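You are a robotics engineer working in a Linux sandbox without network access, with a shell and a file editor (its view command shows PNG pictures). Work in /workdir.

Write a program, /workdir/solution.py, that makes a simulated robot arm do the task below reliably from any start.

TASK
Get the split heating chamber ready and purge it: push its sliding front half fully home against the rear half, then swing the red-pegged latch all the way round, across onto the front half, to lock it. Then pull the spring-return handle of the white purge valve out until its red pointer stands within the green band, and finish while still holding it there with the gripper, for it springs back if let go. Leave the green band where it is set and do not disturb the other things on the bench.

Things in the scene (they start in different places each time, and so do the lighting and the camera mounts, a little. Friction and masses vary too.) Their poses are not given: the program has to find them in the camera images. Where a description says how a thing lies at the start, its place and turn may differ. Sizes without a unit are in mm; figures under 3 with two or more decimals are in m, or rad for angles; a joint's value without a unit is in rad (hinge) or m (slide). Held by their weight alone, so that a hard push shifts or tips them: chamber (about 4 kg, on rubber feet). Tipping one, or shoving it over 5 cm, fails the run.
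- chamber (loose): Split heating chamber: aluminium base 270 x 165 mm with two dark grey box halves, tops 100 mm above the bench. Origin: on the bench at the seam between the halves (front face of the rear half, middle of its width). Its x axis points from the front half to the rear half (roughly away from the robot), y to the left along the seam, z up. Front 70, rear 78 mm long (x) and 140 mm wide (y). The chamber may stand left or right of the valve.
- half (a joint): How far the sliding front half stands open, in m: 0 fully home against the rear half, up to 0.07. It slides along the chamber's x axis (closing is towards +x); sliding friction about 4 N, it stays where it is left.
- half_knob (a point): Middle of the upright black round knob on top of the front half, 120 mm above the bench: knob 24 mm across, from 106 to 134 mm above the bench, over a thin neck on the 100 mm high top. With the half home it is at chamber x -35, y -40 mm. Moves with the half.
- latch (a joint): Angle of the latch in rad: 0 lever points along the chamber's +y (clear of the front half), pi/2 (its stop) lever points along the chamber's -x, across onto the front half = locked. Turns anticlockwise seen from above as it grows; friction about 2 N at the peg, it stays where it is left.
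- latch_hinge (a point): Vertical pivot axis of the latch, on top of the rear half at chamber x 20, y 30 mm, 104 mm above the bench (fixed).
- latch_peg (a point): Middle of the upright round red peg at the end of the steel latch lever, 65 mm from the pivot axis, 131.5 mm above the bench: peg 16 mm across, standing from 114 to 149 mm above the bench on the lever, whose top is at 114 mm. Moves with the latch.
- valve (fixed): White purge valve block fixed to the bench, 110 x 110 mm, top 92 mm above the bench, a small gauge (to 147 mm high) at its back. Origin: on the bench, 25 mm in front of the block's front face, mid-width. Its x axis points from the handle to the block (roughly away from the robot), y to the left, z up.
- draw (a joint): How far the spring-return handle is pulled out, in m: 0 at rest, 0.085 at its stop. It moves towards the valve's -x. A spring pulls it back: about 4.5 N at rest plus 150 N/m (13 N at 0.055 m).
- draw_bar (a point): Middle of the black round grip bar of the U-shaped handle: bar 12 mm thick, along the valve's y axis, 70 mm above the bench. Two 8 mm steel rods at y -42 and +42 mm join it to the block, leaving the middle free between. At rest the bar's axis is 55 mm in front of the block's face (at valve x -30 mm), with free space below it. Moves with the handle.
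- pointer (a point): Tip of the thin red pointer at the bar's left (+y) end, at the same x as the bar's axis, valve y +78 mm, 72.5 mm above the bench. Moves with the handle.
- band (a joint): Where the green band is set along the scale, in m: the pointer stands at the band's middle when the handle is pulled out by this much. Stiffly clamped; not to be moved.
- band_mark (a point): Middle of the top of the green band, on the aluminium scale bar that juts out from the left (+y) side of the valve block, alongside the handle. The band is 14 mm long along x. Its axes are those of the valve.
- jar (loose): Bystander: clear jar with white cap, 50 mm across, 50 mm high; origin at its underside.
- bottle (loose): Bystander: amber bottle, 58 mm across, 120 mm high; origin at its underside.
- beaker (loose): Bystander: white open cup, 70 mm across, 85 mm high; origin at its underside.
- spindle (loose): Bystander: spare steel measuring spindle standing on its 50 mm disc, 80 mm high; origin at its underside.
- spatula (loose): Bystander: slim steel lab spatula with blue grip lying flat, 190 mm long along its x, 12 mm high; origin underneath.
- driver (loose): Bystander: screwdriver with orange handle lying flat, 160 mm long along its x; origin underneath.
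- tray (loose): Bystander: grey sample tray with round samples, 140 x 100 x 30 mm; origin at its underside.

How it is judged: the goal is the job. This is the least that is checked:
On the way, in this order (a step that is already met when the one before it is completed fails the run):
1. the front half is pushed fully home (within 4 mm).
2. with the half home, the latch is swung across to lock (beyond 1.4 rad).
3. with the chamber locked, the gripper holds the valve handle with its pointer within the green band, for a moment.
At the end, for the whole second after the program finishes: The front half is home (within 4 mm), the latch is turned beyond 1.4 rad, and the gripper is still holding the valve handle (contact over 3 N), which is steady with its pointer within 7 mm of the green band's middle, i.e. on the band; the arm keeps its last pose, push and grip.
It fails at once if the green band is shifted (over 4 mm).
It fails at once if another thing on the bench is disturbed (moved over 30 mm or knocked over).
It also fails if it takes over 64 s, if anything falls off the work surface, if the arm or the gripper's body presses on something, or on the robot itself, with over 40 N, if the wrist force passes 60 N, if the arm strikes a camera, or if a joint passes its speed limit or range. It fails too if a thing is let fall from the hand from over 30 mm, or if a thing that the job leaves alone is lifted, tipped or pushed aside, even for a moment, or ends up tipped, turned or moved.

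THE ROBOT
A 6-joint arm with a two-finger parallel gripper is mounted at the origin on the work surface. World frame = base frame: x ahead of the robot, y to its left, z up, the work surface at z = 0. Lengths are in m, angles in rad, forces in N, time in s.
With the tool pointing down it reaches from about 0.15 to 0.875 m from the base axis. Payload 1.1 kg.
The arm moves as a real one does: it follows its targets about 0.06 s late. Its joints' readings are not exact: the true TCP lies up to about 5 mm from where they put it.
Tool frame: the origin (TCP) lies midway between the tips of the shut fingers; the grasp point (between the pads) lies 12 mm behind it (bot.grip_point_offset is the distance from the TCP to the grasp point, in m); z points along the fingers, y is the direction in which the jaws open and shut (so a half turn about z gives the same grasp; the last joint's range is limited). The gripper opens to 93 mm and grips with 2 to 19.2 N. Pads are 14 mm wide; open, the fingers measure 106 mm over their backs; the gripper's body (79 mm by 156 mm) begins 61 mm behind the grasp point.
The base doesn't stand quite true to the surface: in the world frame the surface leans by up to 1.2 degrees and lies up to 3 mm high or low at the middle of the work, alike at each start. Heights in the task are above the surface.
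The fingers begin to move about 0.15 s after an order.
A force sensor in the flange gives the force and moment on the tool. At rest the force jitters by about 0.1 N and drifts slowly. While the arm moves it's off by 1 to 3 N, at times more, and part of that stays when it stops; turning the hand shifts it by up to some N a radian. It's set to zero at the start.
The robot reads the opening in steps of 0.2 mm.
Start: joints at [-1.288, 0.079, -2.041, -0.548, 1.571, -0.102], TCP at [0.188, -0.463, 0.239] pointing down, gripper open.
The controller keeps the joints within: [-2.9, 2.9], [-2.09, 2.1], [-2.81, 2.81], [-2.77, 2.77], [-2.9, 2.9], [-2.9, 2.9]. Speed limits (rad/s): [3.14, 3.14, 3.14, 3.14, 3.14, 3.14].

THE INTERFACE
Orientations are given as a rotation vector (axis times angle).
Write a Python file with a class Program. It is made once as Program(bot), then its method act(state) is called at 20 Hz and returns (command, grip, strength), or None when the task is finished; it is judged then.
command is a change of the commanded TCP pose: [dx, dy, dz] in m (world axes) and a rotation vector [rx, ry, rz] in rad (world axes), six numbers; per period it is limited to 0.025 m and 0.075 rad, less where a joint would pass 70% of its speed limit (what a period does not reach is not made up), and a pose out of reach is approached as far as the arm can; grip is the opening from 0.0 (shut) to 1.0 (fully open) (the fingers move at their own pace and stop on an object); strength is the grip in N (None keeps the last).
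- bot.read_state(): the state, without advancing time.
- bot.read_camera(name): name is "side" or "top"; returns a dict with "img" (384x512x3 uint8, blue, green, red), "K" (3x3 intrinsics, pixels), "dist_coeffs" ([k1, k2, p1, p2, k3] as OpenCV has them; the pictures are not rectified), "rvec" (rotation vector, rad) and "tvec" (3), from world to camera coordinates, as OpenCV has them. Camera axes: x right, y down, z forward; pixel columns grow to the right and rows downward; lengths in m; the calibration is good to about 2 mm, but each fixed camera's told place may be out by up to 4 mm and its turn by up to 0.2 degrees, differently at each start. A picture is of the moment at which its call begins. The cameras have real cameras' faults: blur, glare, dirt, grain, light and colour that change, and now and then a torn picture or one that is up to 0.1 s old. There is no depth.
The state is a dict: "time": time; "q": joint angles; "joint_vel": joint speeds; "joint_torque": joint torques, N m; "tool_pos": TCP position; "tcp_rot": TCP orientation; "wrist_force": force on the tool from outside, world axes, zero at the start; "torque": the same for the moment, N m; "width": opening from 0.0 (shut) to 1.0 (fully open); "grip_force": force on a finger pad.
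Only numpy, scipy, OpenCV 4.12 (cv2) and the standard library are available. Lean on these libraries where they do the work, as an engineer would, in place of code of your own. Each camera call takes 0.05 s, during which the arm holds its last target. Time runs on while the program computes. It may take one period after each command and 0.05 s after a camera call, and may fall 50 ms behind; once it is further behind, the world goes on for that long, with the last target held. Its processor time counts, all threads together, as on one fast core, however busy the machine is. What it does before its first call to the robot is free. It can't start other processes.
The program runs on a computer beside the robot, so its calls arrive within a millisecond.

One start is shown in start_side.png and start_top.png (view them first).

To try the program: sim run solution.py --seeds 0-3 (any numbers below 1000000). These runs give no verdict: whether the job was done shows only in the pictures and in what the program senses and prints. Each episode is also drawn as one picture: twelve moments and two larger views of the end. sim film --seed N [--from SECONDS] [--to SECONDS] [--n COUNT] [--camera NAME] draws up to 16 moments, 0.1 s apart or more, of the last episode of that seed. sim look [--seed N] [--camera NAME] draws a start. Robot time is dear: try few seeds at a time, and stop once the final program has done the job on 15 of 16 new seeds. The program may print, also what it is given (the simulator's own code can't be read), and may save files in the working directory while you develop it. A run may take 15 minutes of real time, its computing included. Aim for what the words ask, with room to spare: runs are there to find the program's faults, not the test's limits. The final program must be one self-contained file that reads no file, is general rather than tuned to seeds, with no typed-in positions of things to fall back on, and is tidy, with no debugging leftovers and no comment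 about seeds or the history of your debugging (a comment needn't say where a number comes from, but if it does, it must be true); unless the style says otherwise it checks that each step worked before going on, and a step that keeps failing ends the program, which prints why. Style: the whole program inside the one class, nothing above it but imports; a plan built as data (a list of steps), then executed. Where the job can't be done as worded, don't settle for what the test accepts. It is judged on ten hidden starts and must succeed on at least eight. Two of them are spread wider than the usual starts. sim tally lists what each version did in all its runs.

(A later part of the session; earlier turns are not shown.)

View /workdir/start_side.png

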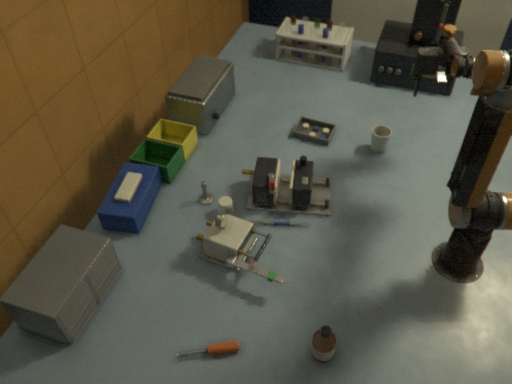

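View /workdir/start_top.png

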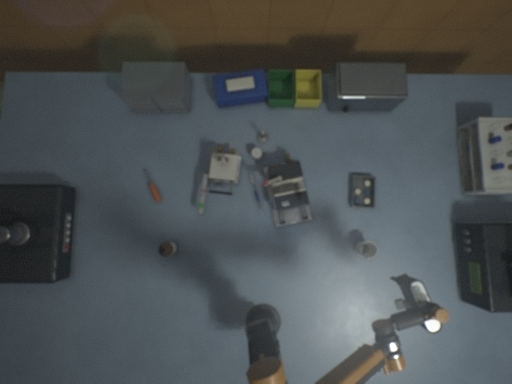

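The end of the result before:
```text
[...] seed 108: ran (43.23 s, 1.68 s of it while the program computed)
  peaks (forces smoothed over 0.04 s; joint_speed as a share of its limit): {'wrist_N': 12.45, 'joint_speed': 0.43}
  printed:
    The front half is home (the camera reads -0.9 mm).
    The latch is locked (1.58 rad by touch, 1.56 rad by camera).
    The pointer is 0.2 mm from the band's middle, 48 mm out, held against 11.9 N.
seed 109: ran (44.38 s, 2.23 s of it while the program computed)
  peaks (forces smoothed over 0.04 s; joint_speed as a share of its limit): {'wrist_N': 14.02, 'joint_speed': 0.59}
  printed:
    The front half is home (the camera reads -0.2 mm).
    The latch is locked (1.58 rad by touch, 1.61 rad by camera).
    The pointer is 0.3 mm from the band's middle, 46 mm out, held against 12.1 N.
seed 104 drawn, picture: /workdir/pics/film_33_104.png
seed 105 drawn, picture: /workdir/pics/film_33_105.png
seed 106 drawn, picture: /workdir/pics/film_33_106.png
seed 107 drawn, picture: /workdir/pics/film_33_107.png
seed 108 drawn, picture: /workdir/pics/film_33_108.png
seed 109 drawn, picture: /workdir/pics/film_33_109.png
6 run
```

```bash
cd /workdir; sim run solution.py --seeds 110-115; sim tally; python3 - <<'E'
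import cv2,glob,numpy as np
o=[]
for s in range(100,116):
    im=cv2.imread(glob.glob(f'pics/film_*_{s}.png')[0])[675:,600:]
    c=cv2.resize(im[110:400,170:460],(490,490),interpolation=cv2.INTER_CUBIC); cv2.putText(c,str(s),(5,20),0,.7,(0,255,255),2); o.append(c)
cv2.imwrite('v.png',np.vstack([np.hstack(o[i:i+4]) for i in range(0,16,4)]))
E
```

View /workdir/v.png

```bash
cd /workdir; sed -n 75,345p solution.py
```

```text
seed 110: ran (45.65 s, 1.35 s of it while the program computed)
  peaks (forces smoothed over 0.04 s; joint_speed as a share of its limit): {'wrist_N': 11.33, 'joint_speed': 0.64}
  printed:
    The front half is home (the camera reads -2.5 mm).
    The latch is locked (1.58 rad by touch, 1.64 rad by camera).
    The pointer is 0.0 mm from the band's middle, 36 mm out, held against 10.3 N.
seed 111: ran (44.43 s, 1.23 s of it while the program computed)
  peaks (forces smoothed over 0.04 s; joint_speed as a share of its limit): {'wrist_N': 13.97, 'joint_speed': 0.43}
  printed:
    The front half is home (the camera reads -0.3 mm).
    The latch is locked (1.58 rad by touch, 1.68 rad by camera).
    The pointer is 0.1 mm from the band's middle, 54 mm out, held against 13.3 N.
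seed 112: ran (46.17 s, 2.87 s of it while the program computed)
  peaks (forces smoothed over 0.04 s; joint_speed as a share of its limit): {'wrist_N': 13.92, 'joint_speed': 0.43}
  printed:
    The front half is home (the camera reads -0.5 mm).
    The latch is locked (1.58 rad by touch, 1.58 rad by camera).
    The pointer is 0.2 mm from the band's middle, 57 mm out, held against 13.3 N.
seed 113: ran (44.38 s, 1.28 s of it while the program computed)
  peaks (forces smoothed over 0.04 s; joint_speed as a share of its limit): {'wrist_N': 13.04, 'joint_speed': 0.43}
  printed:
    The front half is home (the camera reads -1.8 mm).
    The latch is locked (1.58 rad by touch, 1.62 rad by camera).
    The pointer is 0.3 mm from the band's middle, 50 mm out, held against 12.2 N.
seed 114: ran (43.93 s, 2.83 s of it while the program computed)
  peaks (forces smoothed over 0.04 s; joint_speed as a share of its limit): {'wrist_N': 12.15, 'joint_speed': 0.62}
  printed:
    The front half is home (the camera reads -0.2 mm).
    The latch is locked (1.58 rad by touch, 1.46 rad by camera).
    The pointer is 0.8 mm from the band's middle, 30 mm out, held against 9.8 N.
seed 115: ran (43.07 s, 1.27 s of it while the program computed)
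  peaks (forces smoothed over 0.04 s; joint_speed as a share of its limit): {'wrist_N': 13.99, 'joint_speed': 0.69}
  printed:
    The front half is home (the camera reads -1.4 mm).
    The latch is locked (1.58 rad by touch, 1.70 rad by camera).
    The pointer is 0.1 mm from the band's middle, 34 mm out, held against 10.4 N.
seed 110 drawn, picture: /workdir/pics/film_39_110.png
seed 111 drawn, picture: /workdir/pics/film_39_111.png
seed 112 drawn, picture: /workdir/pics/film_39_112.png
seed 113 drawn, picture: /workdir/pics/film_39_113.png
seed 114 drawn, picture: /workdir/pics/film_39_114.png
seed 115 drawn, picture: /workdir/pics/film_39_115.png
6 run
version 1, cap.py: 1 runs, on seeds 0; peak wrist force 0 N, highest fall 0 mm, largest shift of a thing to be left alone 0 mm
version 2, cap.py: 15 runs, on seeds 1-15; peak wrist force 0 N, highest fall 0 mm, largest shift of a thing to be left alone 0 mm
version 3, dev.py: 1 runs, on seeds 0; peak wrist force 15 N, highest fall 0 mm, largest shift of a thing to be left alone 0 mm
version 4, dev.py: 2 runs, on seeds 0,9; peak wrist force 13 N, highest fall 0 mm, largest shift of a thing to be left alone 0 mm
version 5, dev.py: 4 runs, on seeds 4-5,12,15; peak wrist force 14 N, highest fall 0 mm, largest shift of a thing to be left alone 0 mm
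version 6, solution.py as it stands: 16 runs, on seeds 100-115; peak wrist force 15 N, highest fall 0 mm, largest shift of a thing to be left alone 0 mm
```

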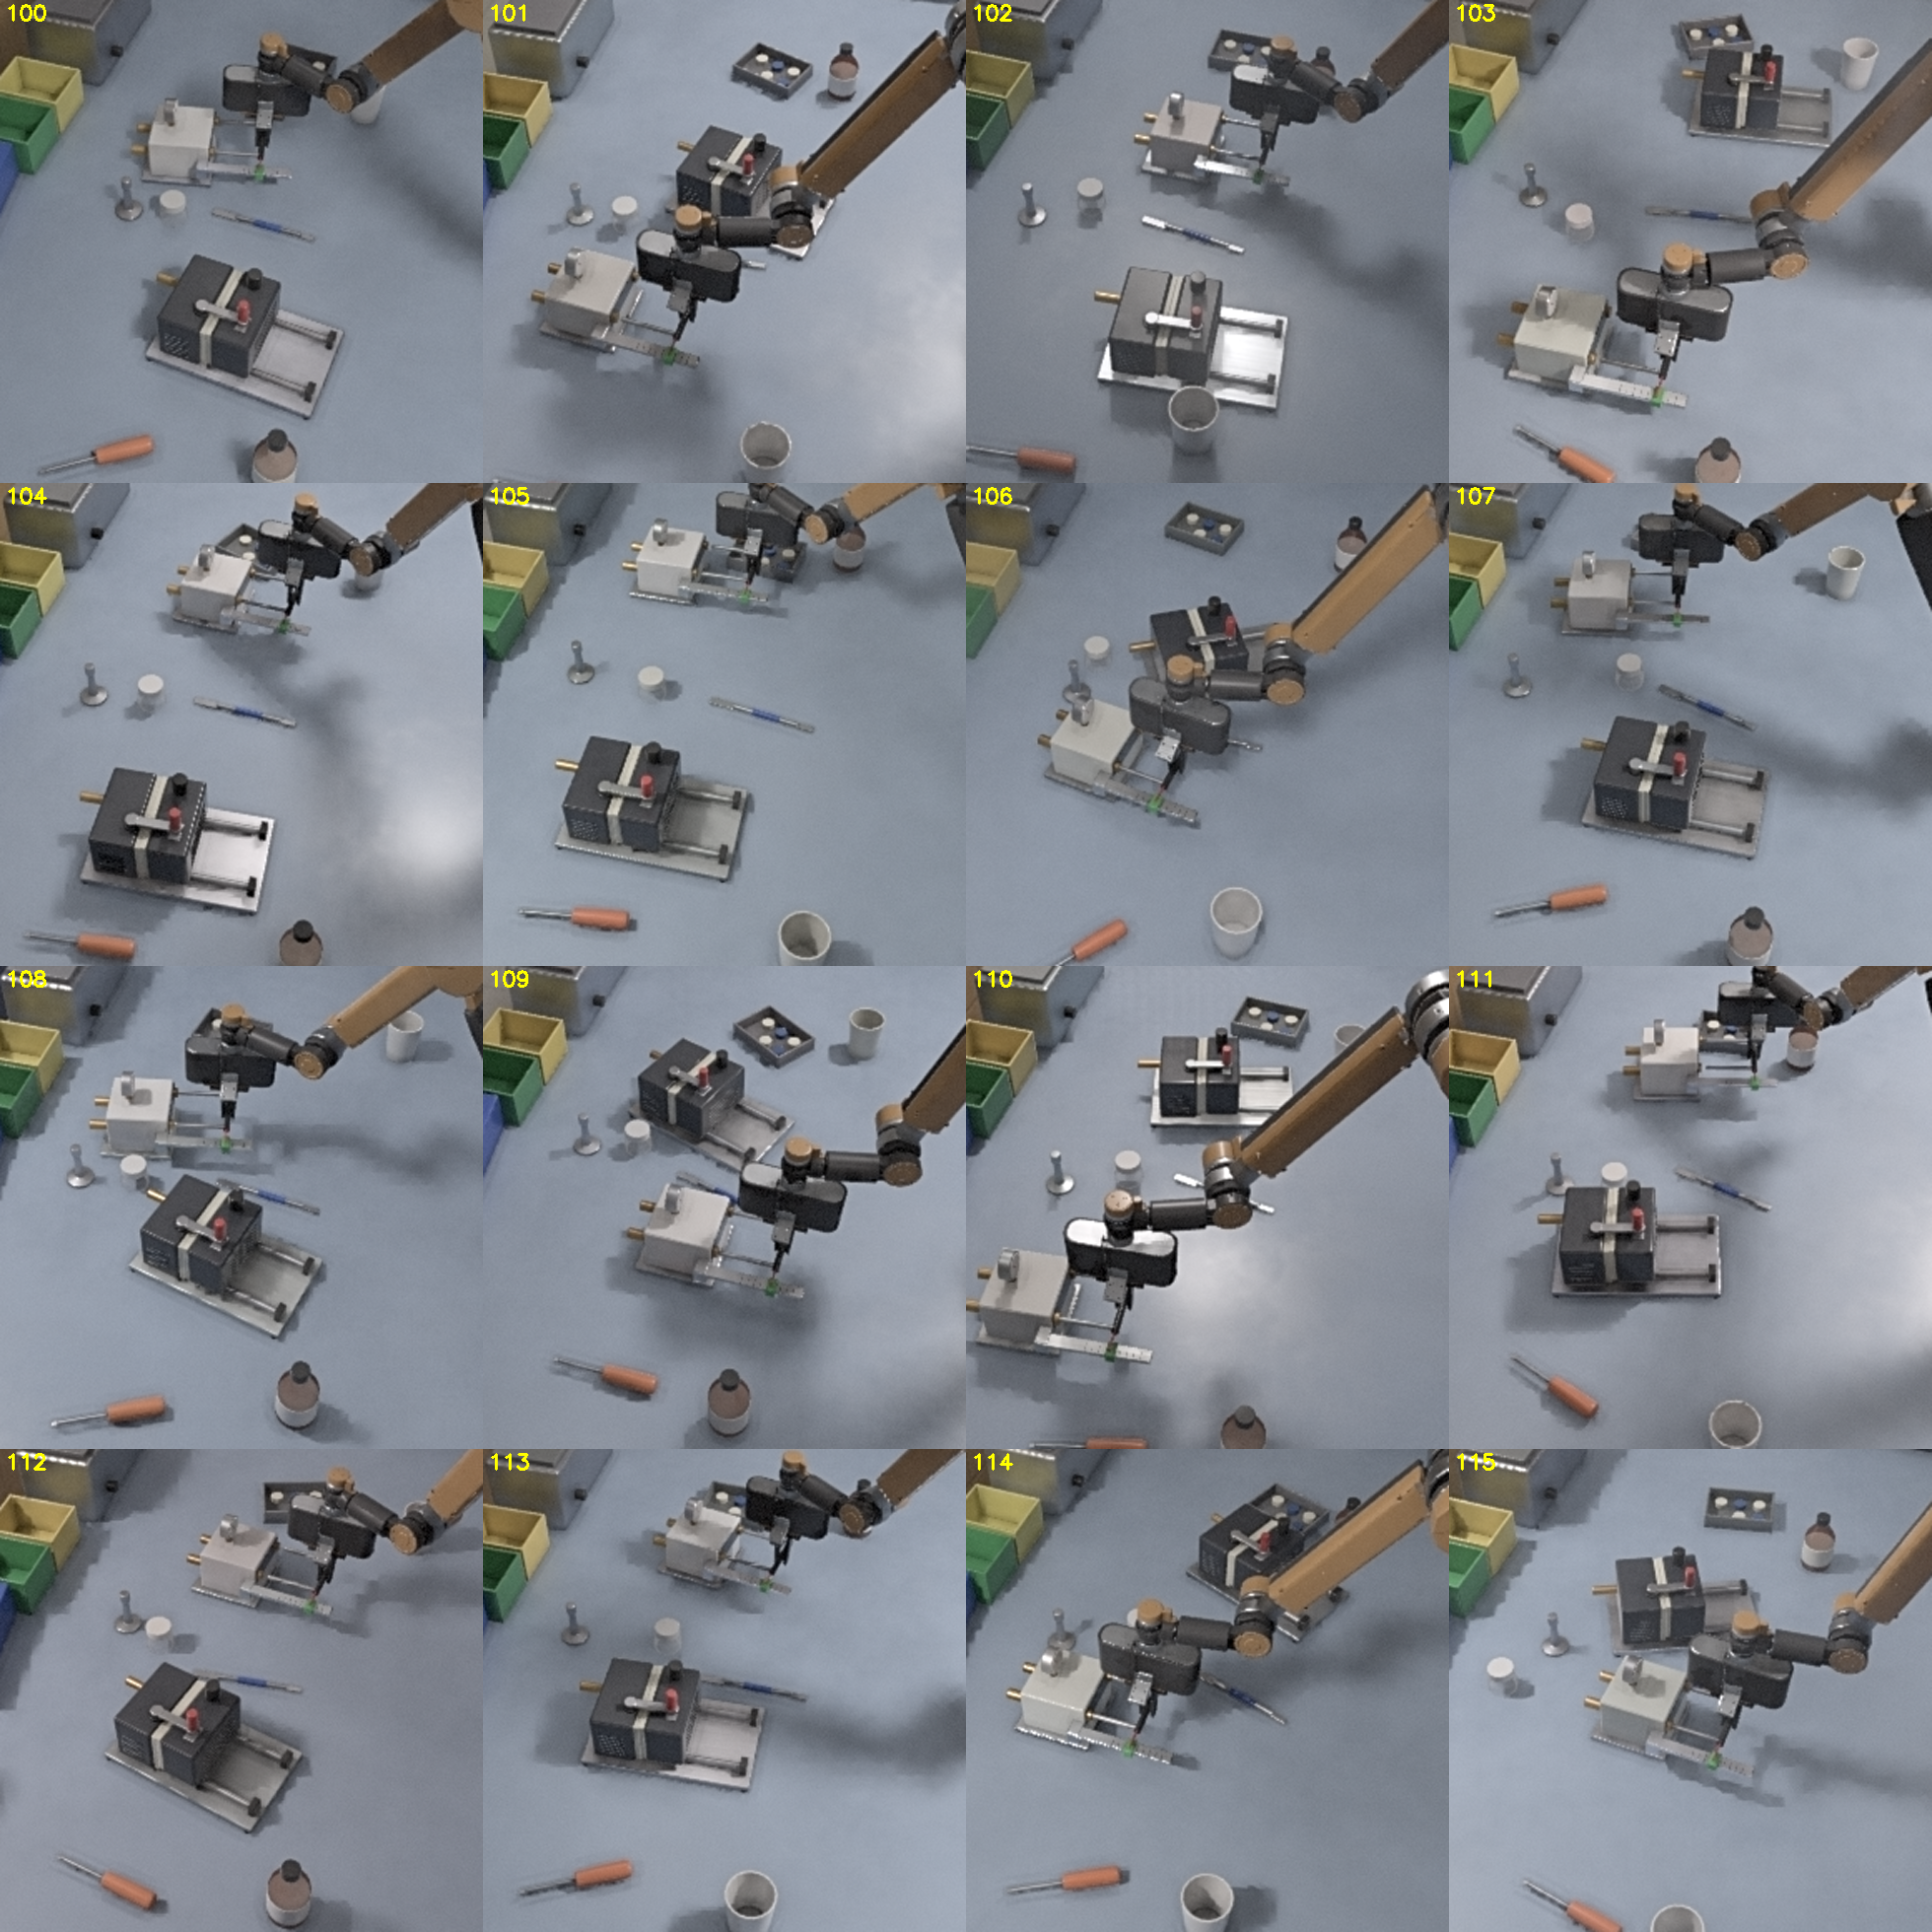

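```text
        "red": (0.42, 0.48, 1.45), "green": (0.50, 1.15, 0.65),
    }
    # Per device: the mark it is found by (colour, carrying joint, point), and joint values to try.
    SEARCH = {
        "chamber": ("red", "latch", PEG, {"half": np.arange(0.0, 0.071, 0.005), "latch": np.linspace(0.0, np.pi / 2, 17)}),
        "valve": ("green", "band", BAND, {"band": np.arange(0.015, 0.086, 0.005)}),
    }
    # Differences of colour count for more than those of brightness, which shadow and glare upset.
    MIX = np.float32(3 * np.eye(3) - 2 / 3)
    LENS_BLUR = {"side": 0.75, "top": 0.95}

    def __init__(self, bot):
        cv2.setNumThreads(1)
        self.bot = bot
        self.meshes = {device: self.mesh(parts) for device, parts in self.PARTS.items()}
        self.poses = {}       # where each device is, in the arm's own measure
        self.side_poses = {}  # where the side camera sees it
        self.opening, self.strength = self.FULL_OPENING, self.FULL_GRIP
        self.state = None
        self.idle_readings = []
        self.force_zero, self.hand_bias = np.zeros(3), np.zeros(3)
        self.plan = [
            ("find the chamber and the valve", self.survey),
            ("feel for the chamber", self.feel_chamber),
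            ("push the front half home", self.close_half),
            ("swing the latch across", self.lock_latch),
            ("feel for the valve", self.feel_valve),
            ("pull the handle to the band", self.pull_handle),
        ]
        self.running = self.execute()

    def act(self, state):
        self.state = state
        command = next(self.running, None)
        if command is None:
            return None
        return command, self.opening / self.FULL_OPENING, self.strength

    def execute(self):
        for name, step in self.plan:
            for attempt in range(1, self.ATTEMPTS + 1):
                try:
                    yield from step()
                    break
                except self.StepFailed as reason:
                    print(f"Try {attempt} to {name} failed: {reason}.")
                    yield from self.withdraw()
            else:
                print(f"Stopping: could not {name}.")
                return

    def require(self, condition, reason):
        if not condition:
            raise self.StepFailed(reason)

    # ---------------------------------------------------------------- steps

    def survey(self):
        """Find both devices and the settings of their joints."""
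        views = [self.photograph("side"), self.photograph("top")]
        for device, (*_, joints) in self.SEARCH.items():
            poses = self.refine(views, device, self.guess(views, device), joints)
            likeness = np.mean([self.likeness(view, device, pose) for view, pose in zip(views, poses)])
            self.require(likeness > 0.3, f"nothing in the pictures looks like the {device}")
            self.side_poses[device] = poses[0]
            self.poses[device] = {key: np.mean([pose[key] for pose in poses]) for key in poses[0]}
        yield from self.tare()

    def feel_chamber(self):
        """Touch the front half's top for its height, and pinch the knob for its place sideways."""
        pose = self.poses["chamber"]
        yield from self.feel_height(pose, self.LID, "half", pose["yaw"])
        knob = self.carry(self.KNOB, "half", pose)
        yield from self.take(knob + 0.004 * self.UP, pose["yaw"], "knob")
        self.correct(pose, self.position() - knob, self.jaw_axis())
        yield from self.withdraw(knob[2] + 0.028)

    def close_half(self):
        """Push the knob, held between the jaws, until the half meets its stop."""
        pose = self.poses["chamber"]
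        ahead, left, _ = self.turn(pose["yaw"]).T
        knob = self.carry(self.KNOB, "half", pose)
        yield from self.take(knob + 0.004 * self.UP, pose["yaw"] - np.pi / 2, "knob")
        home = self.carry(self.KNOB, None, pose)
        track = []
        while True:
            to_go = (home - self.position()) @ ahead
            track.append((-to_go, -self.force() @ ahead))
            if self.stopped(track, near=to_go < 0.015):
                break
            self.require(to_go > -0.02, "the front half met no stop")
            speed = np.clip(3 * (to_go - 0.008), 0.009, 0.05)
            yield self.command(ahead * speed * self.PERIOD + self.give([left, self.UP]))
        shortfall = self.position() - home
        yield self.command(-0.0015 * ahead)
        yield from self.withdraw()
        pose["half"] = self.inspect("chamber", "half", 0.0)["half"]
        self.require(pose["half"] < 0.002, f"the front half stands {1000 * pose['half']:.0f} mm open")
        self.correct(pose, shortfall, ahead)
        print(f"The front half is home (the camera reads {1000 * pose['half']:.1f} mm).")

    def lock_latch(self):
        """Carry the peg round its arc, the jaws turning with it, until the latch meets its stop."""
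        pose = self.poses["chamber"]
        peg = self.carry(self.PEG, "latch", pose)
        yield from self.take(peg + 0.005 * self.UP, pose["yaw"] + pose["latch"] - np.pi / 2, "peg")
        hinge, radius = self.carry(self.HINGE, None, pose), self.PEG[1] - self.HINGE[1]
        speed, track = 0.0, []
        while True:
            x, y, _ = (self.position() - hinge) @ self.turn(pose["yaw"])
            angle = np.arctan2(-x, y)
            back, outward, _ = self.turn(pose["yaw"] + angle).T
            track.append((radius * angle, self.force() @ back))
            if self.stopped(track, near=angle > 1.45) or angle > np.pi / 2 + 0.12:
                break
            speed = min(speed + 0.1, np.clip(3 * (1.48 - angle), 0.14, 0.55))
            turn = speed * self.PERIOD
            yield self.command(-back * radius * turn + self.give([outward, self.UP]), turn * self.UP)
        yield self.command(0.001 * back)
        yield from self.withdraw(self.VIEWING_HEIGHT)
        seen = self.inspect("chamber", "latch", np.pi / 2)
        pose["latch"] = min(seen["latch"], np.pi / 2)
        self.require(angle > 1.48 and seen["latch"] > 1.42,
                     f"the latch feels at {angle:.2f} rad and looks at {seen['latch']:.2f} rad")
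        self.require(seen["half"] < 0.003, "the front half has come open")
        print(f"The latch is locked ({angle:.2f} rad by touch, {seen['latch']:.2f} rad by camera).")

    def feel_valve(self):
        """Touch the valve block's top for its height."""
        pose = self.poses["valve"]
        yield from self.feel_height(pose, self.BLOCK, None, pose["yaw"] - np.pi / 2)

    def pull_handle(self):
        """Draw the handle out to the band and trim it by camera; on failure, ease it back first."""
        pose = self.poses["valve"]
        ahead, left, _ = self.turn(pose["yaw"]).T
        bar = self.carry(self.BAR, None, pose)
        yield from self.take(bar, pose["yaw"] - np.pi / 2, "handle")
        rest = self.position()
        try:
            error = pose["band"] + 0.005  # the arm gives a little under the spring
            for _ in range(5):
                yield from self.glide(-ahead * error, speed=0.03, loose=[left, self.UP])
                yield from self.wait(0.4)
                self.require(self.holding("handle") and self.force() @ ahead > 3.5, "the handle slipped")
                drawn = (rest - self.position()) @ ahead
                error = self.read_pointer(drawn)
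                self.require(abs(drawn + error - pose["band"]) < 0.010, "the camera and the arm disagree")
                if abs(error) < 0.001:
                    break
            self.require(abs(error) < 0.003, f"the pointer stays {1000 * error:.0f} mm from the band's middle")
        except self.StepFailed:
            yield from self.glide(rest - self.position(), speed=0.05, loose=[left, self.UP])
            raise
        print(f"The pointer is {1000 * abs(error):.1f} mm from the band's middle, {1000 * drawn:.0f} mm out, "
              f"held against {self.force() @ ahead:.1f} N.")

    # ---------------------------------------------------------------- motion

    def position(self):
        return np.array(self.state["tool_pos"])

    def attitude(self):
        return Rotation.from_rotvec(self.state["tcp_rot"])

    def heading(self):
        """Yaw of the downward-pointing hand, not wrapped round."""
        return self.state["q"][0] - self.state["q"][5]

    def jaw_axis(self):
        return self.attitude().apply([0.0, 1.0, 0.0])

    def force(self):
        return self.state["wrist_force"] - self.force_zero - self.attitude().apply(self.hand_bias)

    def width(self):
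        return self.state["width"] * self.FULL_OPENING

    @staticmethod
    def command(shift=(0.0, 0.0, 0.0), turn=(0.0, 0.0, 0.0)):
        return np.r_[shift, turn]

    @staticmethod
    def correct(pose, error, axis):
        """Shift a device's pose by the part of a felt error that lies along a level axis."""
        pose["x"], pose["y"] = [pose["x"], pose["y"]] + (error @ axis) * axis[:2]

    def wait(self, seconds):
        for _ in range(round(seconds / self.PERIOD)):
            yield self.command()

    def tare(self):
        """Zero the force while the hand is free, and fit the part of the offset that turns with the hand."""
        for command in self.wait(0.2):
            yield command
            self.idle_readings.append((self.attitude().as_matrix(), self.state["wrist_force"]))
        turns, forces = map(np.array, zip(*self.idle_readings))
        spread = (turns - turns.mean(0)).reshape(-1, 3)
        self.hand_bias = np.linalg.solve(spread.T @ spread + 0.05 * np.eye(3), spread.T @ forces.ravel())
        self.force_zero = np.mean(forces[-3:] - turns[-3:] @ self.hand_bias, axis=0)

    def give(self, axes, slack=2.5):
        """One period's shift that yields to the force along each axis."""
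        axes = np.reshape(axes, (-1, 3))
        force = axes @ self.force()
        return np.clip(0.00006 * (force - np.clip(force, -slack, slack)), -0.001, 0.001) @ axes

    def relax(self, axis):
        for _ in range(30):
            if abs(self.force() @ axis) < 1.5:
                return
            yield self.command(self.give([axis], slack=0.0))

    @staticmethod
    def stopped(track, near):
        """Whether a push, logged as (progress, resistance), has met a stop.

        Near its end, a stall with a slight rise over the sliding friction is enough.
        """
        progress, resistance = np.array(track).T
        stalled = len(track) > 8 and progress[-1] - progress[-3] < 0.0005
        rise = resistance[-1] - np.median(resistance[-20:])
        return resistance[-1] > 13.0 or (near and stalled and rise > 2.5)

    def glide(self, shift, turn=(0.0, 0.0, 0.0), speed=0.27, loose=(), limit=30.0):
        """A smooth relative move that gives way along the loose axes and stops at too great a force."""
        seconds = max(np.linalg.norm(shift) / speed, np.linalg.norm(turn) / 0.85,
                      0.2 + np.linalg.norm(shift) ** 0.5)
        shares = np.diff(-np.cos(np.linspace(0, np.pi, int(seconds / self.PERIOD) + 2))) / 2
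        for share in shares:
            self.require(np.linalg.norm(self.force()) < limit, "the hand ran into something")
            yield self.command(share * shift + self.give(loose), share * np.array(turn))

    def move(self, goal, yaw, **options):
        """Bring the TCP to a point, pointing down, with the jaws at right angles to the yaw."""
        # Of the equal grasps, take a near one that leaves the last joint room for the latch's quarter turn.
        bearing = np.arctan2(goal[1], goal[0])
        yaws = [option for option in yaw + np.pi * np.arange(-2, 3) if -0.9 < bearing - option < 2.7]
        yaw = min(yaws, key=lambda option: abs(option - self.heading()) + 0.5 * abs(bearing - option - 1.5))
        for _ in range(3):
            shift = goal - self.position()
            upright = Rotation.from_euler("xz", [np.pi, self.heading()])
            turn = (upright * self.attitude().inv()).as_rotvec() + (yaw - self.heading()) * self.UP
            if np.linalg.norm(shift) < 0.002 and np.linalg.norm(turn) < 0.02:
                return
            yield from self.glide(shift, turn, **options)
            yield from self.wait(0.2)
        self.require(np.linalg.norm(goal - self.position()) < 0.005, "the arm did not reach its goal")

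    def feel_height(self, pose, spot, joint, yaw):
        """Touch a flat top with the shut fingers and correct the device's height."""
        spot = self.carry(spot, joint, pose)
        self.opening = 0.0
        yield from self.move(np.r_[spot[:2], self.TRAVEL_HEIGHT - 0.01], yaw)
        yield from self.move(spot + 0.014 * self.UP, yaw, speed=0.12)
        yield from self.tare()
        while self.force()[2] < 4.0:
            self.require(self.position()[2] > spot[2] - 0.016, "there was no top to touch")
            yield self.command(-0.015 * self.PERIOD * self.UP)
        pose["z"] += self.position()[2] - spot[2]
        yield from self.glide(0.064 * self.UP, speed=0.15, limit=50.0)
        yield from self.wait(0.1)

    def take(self, point, yaw, name):
        """Come down over a thing and close on it, letting it centre the hand between the jaws."""
        goal, thickness = point - self.bot.grip_point_offset * self.UP, self.THICKNESS[name]
        self.opening = thickness + 0.038
        yield from self.move(np.r_[goal[:2], max(self.position()[2], goal[2] + 0.03)], yaw)
        yield from self.tare()
        self.require(self.width() > self.opening - 0.004, "the jaws did not open")
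        yield from self.move(goal, yaw, speed=0.08, limit=12.0)
```

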